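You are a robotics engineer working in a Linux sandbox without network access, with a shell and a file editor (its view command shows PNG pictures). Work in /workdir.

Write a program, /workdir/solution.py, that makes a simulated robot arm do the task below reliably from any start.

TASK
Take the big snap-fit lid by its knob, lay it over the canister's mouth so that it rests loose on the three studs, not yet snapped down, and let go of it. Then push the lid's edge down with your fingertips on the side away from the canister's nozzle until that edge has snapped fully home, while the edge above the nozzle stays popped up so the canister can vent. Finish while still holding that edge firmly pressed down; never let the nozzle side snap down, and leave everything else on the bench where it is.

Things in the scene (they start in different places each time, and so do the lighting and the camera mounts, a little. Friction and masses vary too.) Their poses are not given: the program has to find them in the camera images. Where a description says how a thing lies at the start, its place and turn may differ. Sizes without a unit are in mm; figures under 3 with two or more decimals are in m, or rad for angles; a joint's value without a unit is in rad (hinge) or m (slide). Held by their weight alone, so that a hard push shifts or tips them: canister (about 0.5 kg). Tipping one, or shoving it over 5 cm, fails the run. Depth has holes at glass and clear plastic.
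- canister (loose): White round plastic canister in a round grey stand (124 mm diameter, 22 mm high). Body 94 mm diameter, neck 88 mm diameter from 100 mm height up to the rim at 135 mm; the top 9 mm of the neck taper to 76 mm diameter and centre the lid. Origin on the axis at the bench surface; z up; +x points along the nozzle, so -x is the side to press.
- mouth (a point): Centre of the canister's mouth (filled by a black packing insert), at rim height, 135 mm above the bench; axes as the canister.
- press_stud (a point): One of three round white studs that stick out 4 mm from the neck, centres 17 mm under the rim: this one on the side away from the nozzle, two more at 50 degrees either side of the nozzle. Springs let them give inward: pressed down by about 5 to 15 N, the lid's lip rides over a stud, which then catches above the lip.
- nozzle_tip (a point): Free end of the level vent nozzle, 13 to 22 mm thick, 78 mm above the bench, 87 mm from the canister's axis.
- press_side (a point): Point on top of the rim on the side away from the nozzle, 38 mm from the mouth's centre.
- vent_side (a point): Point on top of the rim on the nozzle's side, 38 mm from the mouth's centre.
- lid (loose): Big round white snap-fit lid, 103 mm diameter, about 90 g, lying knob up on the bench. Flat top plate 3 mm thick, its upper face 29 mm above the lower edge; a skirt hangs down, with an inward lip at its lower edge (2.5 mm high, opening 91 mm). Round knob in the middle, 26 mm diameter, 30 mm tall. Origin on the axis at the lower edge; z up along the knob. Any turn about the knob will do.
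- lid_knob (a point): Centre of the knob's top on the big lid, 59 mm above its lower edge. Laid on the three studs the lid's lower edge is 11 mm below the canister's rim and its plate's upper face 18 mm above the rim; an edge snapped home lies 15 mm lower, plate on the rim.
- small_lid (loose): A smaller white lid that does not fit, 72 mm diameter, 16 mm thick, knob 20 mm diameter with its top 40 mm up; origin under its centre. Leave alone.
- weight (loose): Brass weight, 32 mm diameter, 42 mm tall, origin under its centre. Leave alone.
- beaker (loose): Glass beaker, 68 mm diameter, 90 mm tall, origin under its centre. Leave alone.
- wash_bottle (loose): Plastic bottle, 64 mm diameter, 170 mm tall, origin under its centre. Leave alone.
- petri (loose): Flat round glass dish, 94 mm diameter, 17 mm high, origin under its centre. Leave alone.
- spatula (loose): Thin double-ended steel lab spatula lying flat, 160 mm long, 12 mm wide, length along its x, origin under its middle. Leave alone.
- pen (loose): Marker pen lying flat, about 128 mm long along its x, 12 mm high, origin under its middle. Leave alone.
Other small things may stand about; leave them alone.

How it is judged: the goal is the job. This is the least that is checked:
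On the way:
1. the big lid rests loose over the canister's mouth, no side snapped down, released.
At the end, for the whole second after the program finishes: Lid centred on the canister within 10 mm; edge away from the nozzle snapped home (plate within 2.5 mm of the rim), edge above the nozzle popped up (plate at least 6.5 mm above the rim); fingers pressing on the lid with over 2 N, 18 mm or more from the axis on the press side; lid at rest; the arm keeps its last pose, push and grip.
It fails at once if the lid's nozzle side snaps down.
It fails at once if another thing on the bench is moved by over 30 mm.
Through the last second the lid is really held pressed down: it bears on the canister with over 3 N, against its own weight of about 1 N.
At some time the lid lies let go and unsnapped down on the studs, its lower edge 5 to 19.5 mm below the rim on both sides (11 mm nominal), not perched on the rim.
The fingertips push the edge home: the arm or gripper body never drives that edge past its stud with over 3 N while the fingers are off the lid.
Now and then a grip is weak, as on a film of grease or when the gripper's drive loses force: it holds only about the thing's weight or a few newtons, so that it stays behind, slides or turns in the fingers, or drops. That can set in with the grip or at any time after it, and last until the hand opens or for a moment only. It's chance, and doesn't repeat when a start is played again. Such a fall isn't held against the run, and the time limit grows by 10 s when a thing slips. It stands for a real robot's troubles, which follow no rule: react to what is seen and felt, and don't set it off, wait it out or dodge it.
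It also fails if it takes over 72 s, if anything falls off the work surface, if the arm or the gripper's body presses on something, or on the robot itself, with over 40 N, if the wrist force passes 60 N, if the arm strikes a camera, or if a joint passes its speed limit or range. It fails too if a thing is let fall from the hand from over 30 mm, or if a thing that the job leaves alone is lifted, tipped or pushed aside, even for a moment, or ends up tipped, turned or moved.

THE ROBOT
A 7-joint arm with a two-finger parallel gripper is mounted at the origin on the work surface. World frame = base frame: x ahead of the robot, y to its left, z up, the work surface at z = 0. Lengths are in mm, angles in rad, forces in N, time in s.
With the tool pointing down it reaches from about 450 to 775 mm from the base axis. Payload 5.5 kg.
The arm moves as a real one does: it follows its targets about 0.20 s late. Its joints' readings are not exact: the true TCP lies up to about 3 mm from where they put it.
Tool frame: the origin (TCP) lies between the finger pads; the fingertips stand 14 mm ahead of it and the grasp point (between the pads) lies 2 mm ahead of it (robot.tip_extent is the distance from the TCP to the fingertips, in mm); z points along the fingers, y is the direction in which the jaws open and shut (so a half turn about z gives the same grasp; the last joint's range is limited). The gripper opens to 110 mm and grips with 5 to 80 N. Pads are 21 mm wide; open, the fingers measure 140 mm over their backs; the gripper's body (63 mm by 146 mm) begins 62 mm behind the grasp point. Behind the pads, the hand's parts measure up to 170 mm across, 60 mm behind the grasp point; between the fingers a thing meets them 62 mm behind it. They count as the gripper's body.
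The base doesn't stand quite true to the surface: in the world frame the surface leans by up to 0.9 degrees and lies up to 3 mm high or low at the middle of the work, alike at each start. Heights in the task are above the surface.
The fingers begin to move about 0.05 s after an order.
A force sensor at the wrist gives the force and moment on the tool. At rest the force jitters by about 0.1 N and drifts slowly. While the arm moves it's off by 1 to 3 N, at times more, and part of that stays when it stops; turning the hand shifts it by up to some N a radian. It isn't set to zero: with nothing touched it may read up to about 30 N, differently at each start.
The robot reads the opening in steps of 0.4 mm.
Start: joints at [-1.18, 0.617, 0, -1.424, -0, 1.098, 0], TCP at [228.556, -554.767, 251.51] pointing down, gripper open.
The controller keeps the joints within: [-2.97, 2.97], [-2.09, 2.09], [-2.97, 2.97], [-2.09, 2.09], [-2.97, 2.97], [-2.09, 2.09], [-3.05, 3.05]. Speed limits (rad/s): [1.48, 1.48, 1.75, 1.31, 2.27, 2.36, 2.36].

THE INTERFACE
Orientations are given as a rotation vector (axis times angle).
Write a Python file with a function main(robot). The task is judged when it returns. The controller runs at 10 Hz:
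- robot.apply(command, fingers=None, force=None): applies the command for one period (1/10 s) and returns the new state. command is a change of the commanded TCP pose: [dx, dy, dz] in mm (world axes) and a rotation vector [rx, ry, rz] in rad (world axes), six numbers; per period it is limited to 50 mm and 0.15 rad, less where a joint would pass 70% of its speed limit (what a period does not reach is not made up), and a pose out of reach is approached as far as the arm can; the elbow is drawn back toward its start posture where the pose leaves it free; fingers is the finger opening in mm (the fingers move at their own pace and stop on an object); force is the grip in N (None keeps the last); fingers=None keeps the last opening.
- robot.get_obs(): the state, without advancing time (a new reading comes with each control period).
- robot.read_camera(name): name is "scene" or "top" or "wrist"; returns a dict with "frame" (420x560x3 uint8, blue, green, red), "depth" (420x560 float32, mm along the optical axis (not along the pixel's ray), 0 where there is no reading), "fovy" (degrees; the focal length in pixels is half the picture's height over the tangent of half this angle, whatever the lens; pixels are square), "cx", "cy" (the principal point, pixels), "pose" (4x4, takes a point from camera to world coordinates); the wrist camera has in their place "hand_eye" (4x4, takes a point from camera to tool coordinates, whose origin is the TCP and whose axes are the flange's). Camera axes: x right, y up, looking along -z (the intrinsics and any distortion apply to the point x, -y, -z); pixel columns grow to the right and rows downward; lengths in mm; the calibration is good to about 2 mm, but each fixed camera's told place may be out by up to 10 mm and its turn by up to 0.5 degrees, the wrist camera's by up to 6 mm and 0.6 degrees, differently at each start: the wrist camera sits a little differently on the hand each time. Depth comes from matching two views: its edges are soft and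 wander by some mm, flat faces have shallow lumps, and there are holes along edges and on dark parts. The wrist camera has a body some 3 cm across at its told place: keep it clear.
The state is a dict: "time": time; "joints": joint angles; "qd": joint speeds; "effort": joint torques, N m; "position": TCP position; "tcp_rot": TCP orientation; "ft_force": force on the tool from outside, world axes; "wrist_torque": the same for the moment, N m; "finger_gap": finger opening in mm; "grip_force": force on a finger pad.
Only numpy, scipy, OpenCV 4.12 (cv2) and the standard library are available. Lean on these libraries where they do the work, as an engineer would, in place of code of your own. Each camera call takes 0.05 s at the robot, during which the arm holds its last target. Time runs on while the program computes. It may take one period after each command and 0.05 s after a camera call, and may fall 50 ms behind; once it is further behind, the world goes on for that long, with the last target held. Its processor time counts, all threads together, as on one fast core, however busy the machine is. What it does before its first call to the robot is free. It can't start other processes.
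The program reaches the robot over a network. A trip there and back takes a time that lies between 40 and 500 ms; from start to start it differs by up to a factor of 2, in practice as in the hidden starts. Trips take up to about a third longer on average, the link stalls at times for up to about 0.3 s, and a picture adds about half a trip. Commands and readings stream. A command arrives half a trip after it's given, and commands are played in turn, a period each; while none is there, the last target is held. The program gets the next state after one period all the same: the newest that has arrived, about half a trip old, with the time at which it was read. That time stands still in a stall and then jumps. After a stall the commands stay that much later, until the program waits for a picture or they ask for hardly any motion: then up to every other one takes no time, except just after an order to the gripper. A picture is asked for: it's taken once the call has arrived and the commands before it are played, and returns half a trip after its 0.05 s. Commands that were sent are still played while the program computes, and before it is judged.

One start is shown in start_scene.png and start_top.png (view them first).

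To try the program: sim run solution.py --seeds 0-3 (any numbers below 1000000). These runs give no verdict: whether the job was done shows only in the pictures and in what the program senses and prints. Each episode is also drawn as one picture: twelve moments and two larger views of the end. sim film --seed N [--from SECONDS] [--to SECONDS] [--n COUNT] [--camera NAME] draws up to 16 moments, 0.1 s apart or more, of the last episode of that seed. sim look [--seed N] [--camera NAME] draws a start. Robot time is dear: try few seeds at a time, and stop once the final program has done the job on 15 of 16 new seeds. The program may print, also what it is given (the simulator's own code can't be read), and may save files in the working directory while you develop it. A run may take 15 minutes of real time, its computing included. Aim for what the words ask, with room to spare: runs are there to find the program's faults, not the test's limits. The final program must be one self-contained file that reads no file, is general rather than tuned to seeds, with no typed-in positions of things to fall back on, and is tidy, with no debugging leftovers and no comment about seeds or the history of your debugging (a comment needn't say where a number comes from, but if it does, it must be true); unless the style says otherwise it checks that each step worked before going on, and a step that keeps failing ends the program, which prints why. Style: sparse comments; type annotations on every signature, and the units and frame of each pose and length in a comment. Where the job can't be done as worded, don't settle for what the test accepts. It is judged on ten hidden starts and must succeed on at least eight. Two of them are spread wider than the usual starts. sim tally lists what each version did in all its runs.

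```bash
cd /workdir; ls -la; sim --help; sim run --help; sim film --help; sim look --help; nproc; python3 -V
```

View /workdir/start_scene.png

View /workdir/start_top.png

```text
total 588
drwxr-xr-x  3 agent agent   4096 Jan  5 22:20 .
drwxr-xr-x 23 root  root    4096 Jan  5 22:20 ..
drwxr-xr-x  2 agent agent   4096 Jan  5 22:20 pics
-rw-r--r--  1 agent agent 299533 Jan  1  1970 start_scene.png
-rw-r--r--  1 agent agent 286104 Jan  1  1970 start_top.png
usage: sim [-h] {run,look,film,tally} ...

positional arguments:
  {run,look,film,tally}

options:
  -h, --help            show this help message and exit
usage: sim run [-h] [--seeds SEEDS] [--film] program

positional arguments:
  program

options:
  -h, --help     show this help message and exit
  --seeds SEEDS
  --film
usage: sim film [-h] [--seed SEED] [--from START] [--to STOP] [--n N]
                [--camera CAMERA]

options:
  -h, --help       show this help message and exit
  --seed SEED
  --from START
  --to STOP
  --n N
  --camera CAMERA
usage: sim look [-h] [--seed SEED] [--camera CAMERA]

options:
  -h, --help       show this help message and exit
  --seed SEED
  --camera CAMERA
4
Python 3.13.15
```

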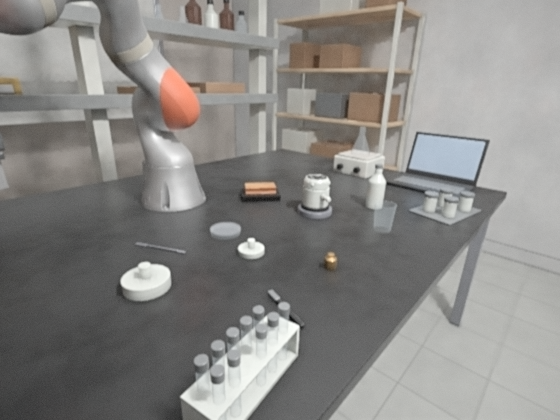

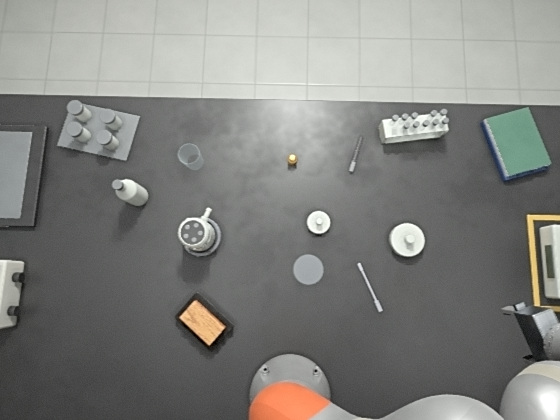

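```bash
cd /workdir; mkdir -p data; cat > cap.py <<'E'
import numpy as np, pickle, os, time
def main(robot):
    o=robot.get_obs(); print(o, robot.tip_extent, [a for a in dir(robot) if not a.startswith('_')])
    d={n:robot.read_camera(n) for n in ('top','scene','wrist')}
    for n in d: print(n,{k:v for k,v in d[n].items() if k not in('frame','depth')})
    d['obs']=o
    print(robot.get_obs()['time'])
    pickle.dump(d,open('data/start_%d.pkl'%int(abs(o['ft_force'][0])*1e5),'wb'))
E
time sim run cap.py --seeds 0-3; ls data pics; for s in 4 5 6 7 8 9 10 11 12; do sim look --seed $s --camera top; done
```

```text
seed 0: ran (2.02 s)
  peaks (forces smoothed over 0.04 s; joint_speed as a share of its limit): {'wrist_N': 0.03, 'joint_speed': 0.0}
  printed:
    {'time': 0.0, 'joints': array([-1.18000263e+00,  6.17298739e-01,  5.16604425e-06, -1.42439866e+00,
            2.86712481e-08,  1.09829164e+00,  5.01224087e-06]), 'qd': array([-0.00261752, -0.00119531, -0.00230189, -0.00010181,  0.00140369,
            0.00473615,  0.00048669]), 'effort': array([-5.79588162e-01, -6.01996281e+01, -7.76280987e-01,  2.47299912e+01,
           -6.61456124e-01, -9.59324653e-03,  2.59832110e-02]), 'position': array([ 228.55860298, -554.76923971,  251.51146477]), 'tcp_rot': array([ 1.74712173e+00,  2.60936524e+00, -1.39690995e-03]), 'ft_force': array([ 2.32805277,  4.30615454, -7.20206862]), 'wrist_torque': array([ 0.151071  , -0.15019683, -0.0436716 ]), 'grip_force': 0.0, 'finger_gap': 110.595} 14.0 ['Unreachable', 'apply', 'get_obs', 'read_camera', 'tip_extent']
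    top {'fovy': 56.244980946072474, 'cx': 280.1837669397181, 'cy': 211.5304726539922, 'pose': array([[-1.01437965e-02,  9.83775701e-01, -1.79115811e-01,
             3.47216239e+02],
           [-9.99946116e-01, -1.03749842e-02, -3.54002396e-04,
             1.80525923e+01],
           [-2.20658267e-03,  1.79102569e-01,  9.83827933e-01,
             1.22787377e+03],
           [ 0.00000000e+00,  0.00000000e+00,  0.00000000e+00,
             1.00000000e+00]])}
    scene {'fovy': 65.53317198762916, 'cx': 282.4548984223818, 'cy': 208.02706490307915, 'pose': array([[ 7.62895773e-01, -2.60484844e-01,  5.91724332e-01,
             1.10356542e+03],
           [ 6.46423384e-01,  2.91381749e-01, -7.05147846e-01,
            -6.40808087e+02],
           [ 1.12626554e-02,  9.20458756e-01,  3.90677399e-01,
             4.75748079e+02],
           [ 0.00000000e+00,  0.00000000e+00,  0.00000000e+00,
             1.00000000e+00]])}
    wrist {'fovy': 48.73694554699294, 'cx': 273.88000509270006, 'cy': 218.18146253814947, 'hand_eye': array([[-2.12204581e-04, -9.59841127e-01, -2.80544054e-01,
            -7.19410793e+01],
           [-9.99999971e-01,  2.35647694e-04, -4.98309393e-05,
             5.52930916e+00],
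           [ 1.13939344e-04,  2.80544035e-01, -9.59841149e-01,
            -1.23818784e+02],
           [ 0.00000000e+00,  0.00000000e+00,  0.00000000e+00,
             1.00000000e+00]])}
    0.6417
seed 1: ran (2.02 s)
  peaks (forces smoothed over 0.04 s; joint_speed as a share of its limit): {'wrist_N': 0.03, 'joint_speed': 0.0}
  printed:
    {'time': 0.0, 'joints': array([-1.17999947e+00,  6.17301629e-01,  7.67878336e-07, -1.42440180e+00,
            9.19563080e-07,  1.09829998e+00, -1.22134983e-06]), 'qd': array([-0.00221418, -0.00017097,  0.00296049,  0.00228435,  0.00174993,
            0.00264249,  0.00127691]), 'effort': array([-5.75794405e-01, -6.01713990e+01, -7.62710205e-01,  2.47635948e+01,
           -6.36309955e-01,  1.24872490e-03,  2.55412185e-02]), 'position': array([ 228.55679014, -554.76568487,  251.50860665]), 'tcp_rot': array([ 1.74712188e+00,  2.60938069e+00, -1.38665457e-03]), 'ft_force': array([ 0.59474326, -4.22522321, -1.8603896 ]), 'wrist_torque': array([-0.04765941, -0.01728392, -0.00041511]), 'grip_force': 0.0, 'finger_gap': 110.595} 14.0 ['Unreachable', 'apply', 'get_obs', 'read_camera', 'tip_extent']
    top {'fovy': 56.244980946072474, 'cx': 280.1837669397181, 'cy': 211.5304726539922, 'pose': array([[-1.96524966e-02,  9.82005080e-01, -1.87829183e-01,
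             3.24612643e+02],
           [-9.99749194e-01, -2.13193691e-02, -6.85815182e-03,
             3.00715882e+01],
           [-1.07391396e-02,  1.87647294e-01,  9.82177766e-01,
             1.24560981e+03],
           [ 0.00000000e+00,  0.00000000e+00,  0.00000000e+00,
             1.00000000e+00]])}
    scene {'fovy': 65.53317198762916, 'cx': 282.4548984223818, 'cy': 208.02706490307915, 'pose': array([[ 7.71239293e-01, -2.39113703e-01,  5.89927615e-01,
             1.10844602e+03],
           [ 6.36260442e-01,  2.61856880e-01, -7.25674599e-01,
            -6.60902948e+02],
           [ 1.90421355e-02,  9.35016370e-01,  3.54092906e-01,
             4.33510488e+02],
           [ 0.00000000e+00,  0.00000000e+00,  0.00000000e+00,
             1.00000000e+00]])}
    wrist {'fovy': 48.73694554699294, 'cx': 273.88000509270006, 'cy': 218.18146253814947, 'hand_eye': array([[-2.12204581e-04, -9.59841127e-01, -2.80544054e-01,
            -7.19410784e+01],
           [-9.99999971e-01,  2.35647694e-04, -4.98309393e-05,
             5.52732826e+00],
           [ 1.13939344e-04,  2.80544035e-01, -9.59841149e-01,
            -1.23824814e+02],
           [ 0.00000000e+00,  0.00000000e+00,  0.00000000e+00,
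             1.00000000e+00]])}
    0.6333
seed 2: ran (2.03 s)
  peaks (forces smoothed over 0.04 s; joint_speed as a share of its limit): {'wrist_N': 0.03, 'joint_speed': 0.0}
  printed:
    {'time': 0.0, 'joints': array([-1.17999523e+00,  6.17301737e-01,  2.79623411e-06, -1.42439895e+00,
           -2.51162667e-06,  1.09830251e+00,  8.80426884e-07]), 'qd': array([ 0.00186014,  0.00092954,  0.0016354 , -0.00211266,  0.00140943,
            0.0012351 ,  0.0004243 ]), 'effort': array([-5.80097426e-01, -6.01973101e+01, -8.04900902e-01,  2.47296833e+01,
           -6.53722447e-01, -7.67737428e-03, -4.55107807e-03]), 'position': array([ 228.55964368, -554.7651468 ,  251.5095562 ]), 'tcp_rot': array([ 1.74711537e+00,  2.60938609e+00, -1.38928346e-03]), 'ft_force': array([-0.17556771, -1.51137845, -6.21256661]), 'wrist_torque': array([-0.01265269,  0.09658149, -0.02510188]), 'grip_force': 0.0, 'finger_gap': 110.595} 14.0 ['Unreachable', 'apply', 'get_obs', 'read_camera', 'tip_extent']
    top {'fovy': 56.244980946072474, 'cx': 280.1837669397181, 'cy': 211.5304726539922, 'pose': array([[ 1.35398868e-02,  9.82659417e-01, -1.84924690e-01,
             3.39465235e+02],
           [-9.99642132e-01,  1.75699886e-02,  2.01718522e-02,
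             4.50787935e+01],
           [ 2.30711852e-02,  1.84585387e-01,  9.82545651e-01,
             1.25556761e+03],
           [ 0.00000000e+00,  0.00000000e+00,  0.00000000e+00,
             1.00000000e+00]])}
    scene {'fovy': 65.53317198762916, 'cx': 282.4548984223818, 'cy': 208.02706490307915, 'pose': array([[ 7.54705984e-01, -2.45086832e-01,  6.08564970e-01,
             1.12174490e+03],
           [ 6.55942584e-01,  2.99669051e-01, -6.92775423e-01,
            -6.31363713e+02],
           [-1.25779533e-02,  9.22025436e-01,  3.86924915e-01,
             4.57737961e+02],
           [ 0.00000000e+00,  0.00000000e+00,  0.00000000e+00,
             1.00000000e+00]])}
    wrist {'fovy': 48.73694554699294, 'cx': 273.88000509270006, 'cy': 218.18146253814947, 'hand_eye': array([[-2.12204581e-04, -9.59841127e-01, -2.80544054e-01,
            -7.19350658e+01],
           [-9.99999971e-01,  2.35647694e-04, -4.98309393e-05,
             5.52651911e+00],
           [ 1.13939344e-04,  2.80544035e-01, -9.59841149e-01,
            -1.23831211e+02],
           [ 0.00000000e+00,  0.00000000e+00,  0.00000000e+00,
             1.00000000e+00]])}
    0.65
seed 3: ran (2.01 s)
  peaks (forces smoothed over 0.04 s; joint_speed as a share of its limit): {'wrist_N': 0.03, 'joint_speed': 0.0}
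  printed:
    {'time': 0.0, 'joints': array([-1.17999829e+00,  6.17301170e-01, -3.53699225e-07, -1.42439931e+00,
            5.16415793e-06,  1.09829832e+00,  1.87488976e-06]), 'qd': array([ 4.20369692e-04,  1.47391140e-03, -5.61886488e-04, -1.47044948e-03,
            7.31153680e-05, -1.12944192e-03,  6.45995331e-05]), 'effort': array([-5.51437481e-01, -6.01852553e+01, -7.90162774e-01,  2.47039029e+01,
           -6.54456353e-01,  8.70753290e-03,  3.14327628e-02]), 'position': array([ 228.55843424, -554.76675869,  251.50977056]), 'tcp_rot': array([ 1.74712498e+00,  2.60937191e+00, -1.38658783e-03]), 'ft_force': array([2.06902466, 0.07512722, 0.3562104 ]), 'wrist_torque': array([ 0.00049281, -0.03069253, -0.02403726]), 'grip_force': 0.0, 'finger_gap': 110.595} 14.0 ['Unreachable', 'apply', 'get_obs', 'read_camera', 'tip_extent']
    top {'fovy': 56.244980946072474, 'cx': 280.1837669397181, 'cy': 211.5304726539922, 'pose': array([[ 2.33917608e-02,  9.87914466e-01, -1.53224778e-01,
             3.52028753e+02],
           [-9.99694473e-01,  2.18902198e-02, -1.14795348e-02,
             2.85292381e+01],
           [-7.98667443e-03,  1.53446491e-01,  9.88124682e-01,
             1.25568126e+03],
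           [ 0.00000000e+00,  0.00000000e+00,  0.00000000e+00,
             1.00000000e+00]])}
    scene {'fovy': 65.53317198762916, 'cx': 282.4548984223818, 'cy': 208.02706490307915, 'pose': array([[ 7.56466637e-01, -2.58372804e-01,  6.00834187e-01,
             1.12225725e+03],
           [ 6.54024615e-01,  2.94387192e-01, -6.96841434e-01,
            -6.45906568e+02],
           [ 3.16698617e-03,  9.20097644e-01,  3.91676263e-01,
             4.59254963e+02],
           [ 0.00000000e+00,  0.00000000e+00,  0.00000000e+00,
             1.00000000e+00]])}
    wrist {'fovy': 48.73694554699294, 'cx': 273.88000509270006, 'cy': 218.18146253814947, 'hand_eye': array([[-2.12204581e-04, -9.59841127e-01, -2.80544054e-01,
            -7.19383983e+01],
           [-9.99999971e-01,  2.35647694e-04, -4.98309393e-05,
             5.52863621e+00],
           [ 1.13939344e-04,  2.80544035e-01, -9.59841149e-01,
            -1.23822671e+02],
           [ 0.00000000e+00,  0.00000000e+00,  0.00000000e+00,
             1.00000000e+00]])}
    0.6417
4 run
data:
start_17556.pkl
start_206902.pkl
start_232805.pkl
start_59474.pkl

pics:
picture: /workdir/pics/look_1.png
picture: /workdir/pics/look_2.png
picture: /workdir/pics/look_3.png
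picture: /workdir/pics/look_4.png
picture: /workdir/pics/look_5.png
picture: /workdir/pics/look_6.png
picture: /workdir/pics/look_7.png
picture: /workdir/pics/look_8.png
picture: /workdir/pics/look_9.png

real	0m3.844s
user	0m0.020s
sys	0m0.004s
```

```bash
cd /workdir; python3 -c "
import cv2,numpy as np
im=[cv2.imread(f'pics/look_{i}.png') for i in range(1,10)]
print(im[0].shape)
cv2.imwrite('data/m.png',np.vstack([np.hstack(im[i:i+3]) for i in (0,3,6)]))
import matplotlib
"
```

View /workdir/data/m.png

```text
(420, 560, 3)
Traceback (most recent call last):
  File "<string>", line 6, in <module>
    import matplotlib
ModuleNotFoundError: No module named 'matplotlib'
```

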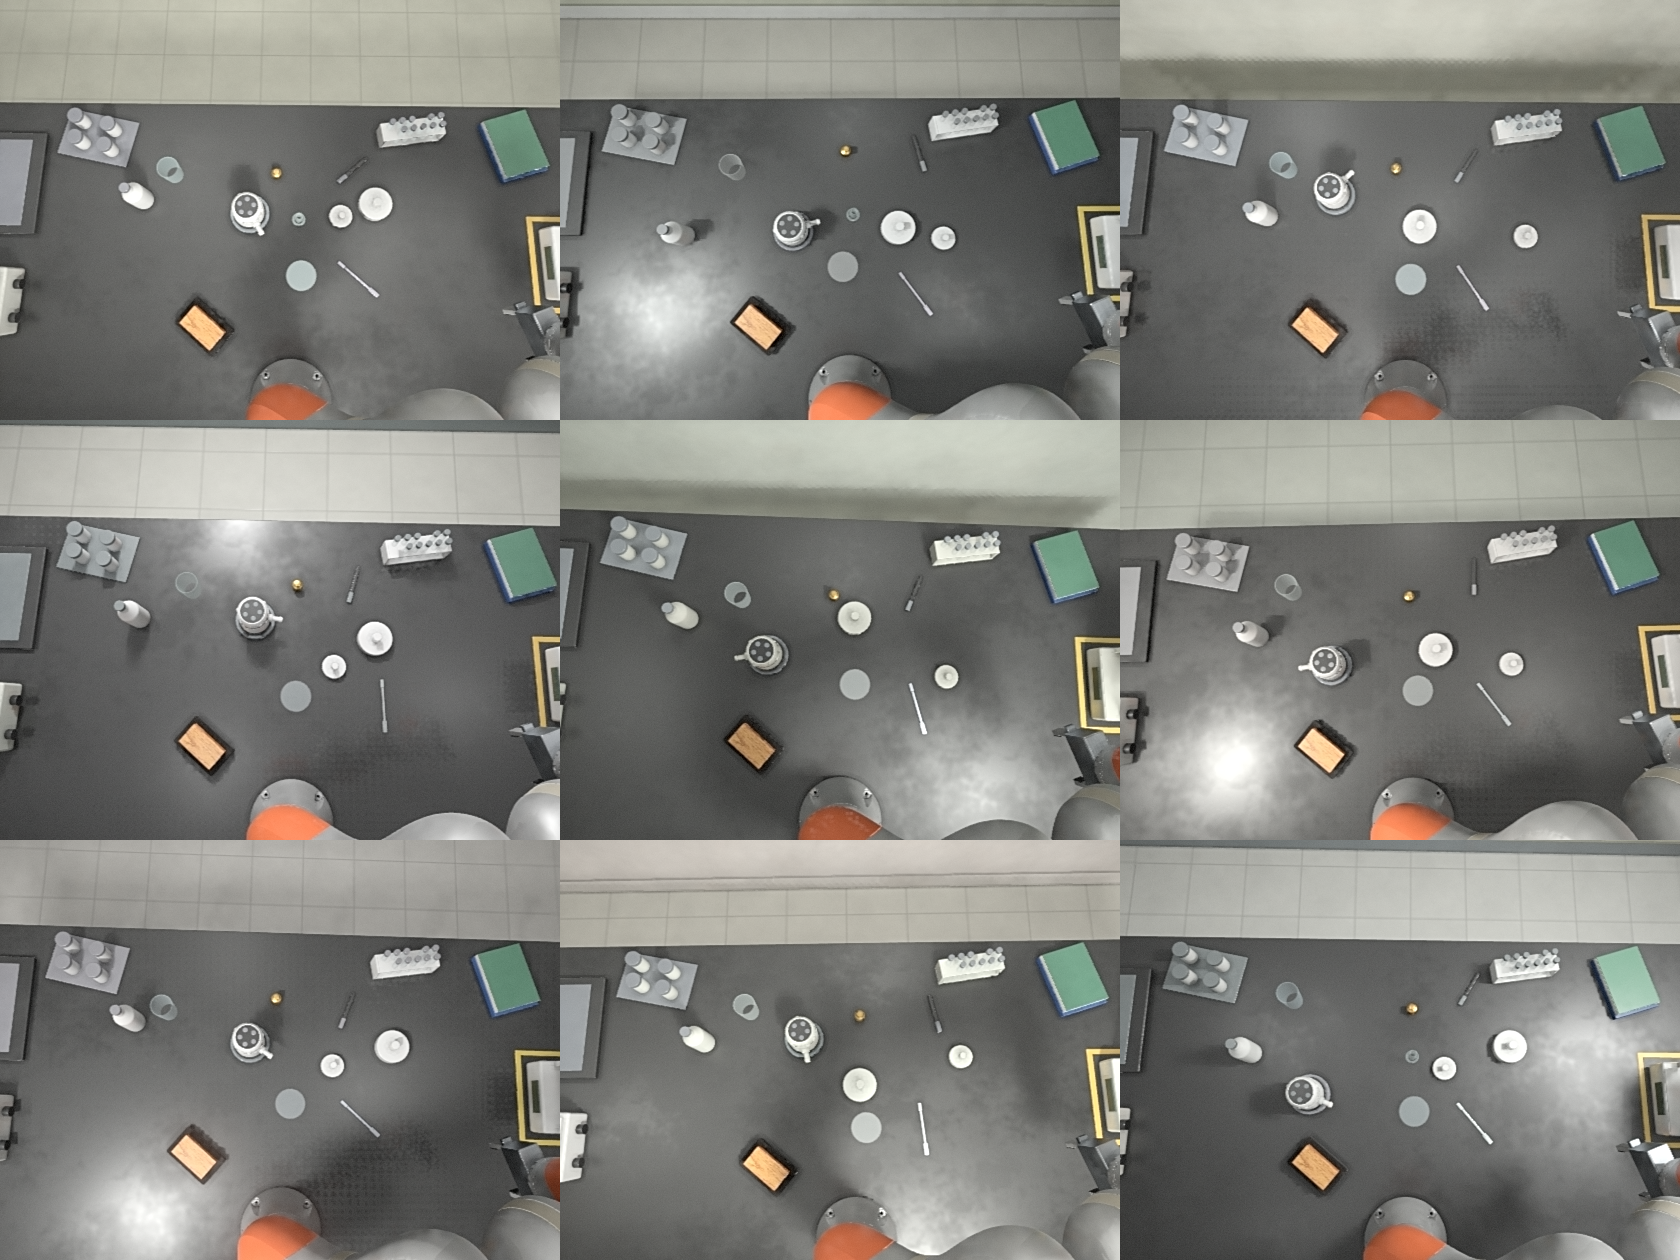

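```bash
cd /workdir; cat > util.py <<'E'
import numpy as np, cv2, pickle, glob
from scipy.spatial.transform import Rotation as R
def cloud(c,obs=None):
    h,w=c['depth'].shape; f=h/2/np.tan(np.radians(c['fovy'])/2)
    u,v=np.meshgrid(np.arange(w),np.arange(h)); d=c['depth']
    p=np.stack([(u-c['cx'])/f*d,-(v-c['cy'])/f*d,-d],-1)
    if 'pose' in c: T=c['pose']
    else:
        T=np.eye(4);T[:3,:3]=R.from_rotvec(obs['tcp_rot']).as_matrix();T[:3,3]=obs['position'];T=T@c['hand_eye']
    P=p@T[:3,:3].T+T[:3,3]; P[d<=0]=np.nan
    return P
def col(z,lo,hi):
    im=cv2.applyColorMap(np.clip(np.nan_to_num((z-lo)/(hi-lo))*255,0,255).astype(np.uint8),cv2.COLORMAP_TURBO); im[np.isnan(z)]=0; return im
E
python3 -c "
from util import *
rows=[]
for f in sorted(glob.glob('data/start*.pkl'))[:3]:
    d=pickle.load(open(f,'rb'))
    P=cloud(d['top']);S=cloud(d['scene'])
    for Q in P,S:
        q=Q.reshape(-1,3);q=q[(q[:,0]>300)&(q[:,0]<800)&(abs(q[:,1])<450)&(abs(q[:,2])<25)]
        for i in range(3):
            A=np.c_[q[:,0]-550,q[:,1],np.ones(len(q))];k=np.linalg.lstsq(A,q[:,2])[0];r=q[:,2]-A@k;q=q[abs(r)<2.5*r.std()]
        print(k,r.std())
    z=lambda a:cv2.resize(a[110:320,160:440],None,fx=2,fy=2,interpolation=0)
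    rows.append(np.hstack([z(d['top']['frame']),z(col(P[...,2],-20,160)),col(S[...,2],-20,160)]))
rows.append(np.hstack([d['wrist']['frame'],col(d['wrist']['depth'],50,450),d['scene']['frame']]))
cv2.imwrite('data/m.png',np.vstack(rows))
"
```

View /workdir/data/m.png

```text
[1.25497053e-02 4.61518090e-03 7.72746514e+00] 2.7314438080451375
[ 0.00995905  0.0106471  -1.77420153] 1.5606458316837017
[ 7.71834542e-03 -2.28091764e-03  5.47815244e+00] 2.750145479867833
[ 1.00399764e-02 -1.05390350e-05 -5.67354281e+00] 1.5281506443470827
[0.00748173 0.00522527 3.85129423] 2.6774065597458367
[3.66033695e-03 8.23112197e-03 1.19317123e+01] 1.377235839498674
```

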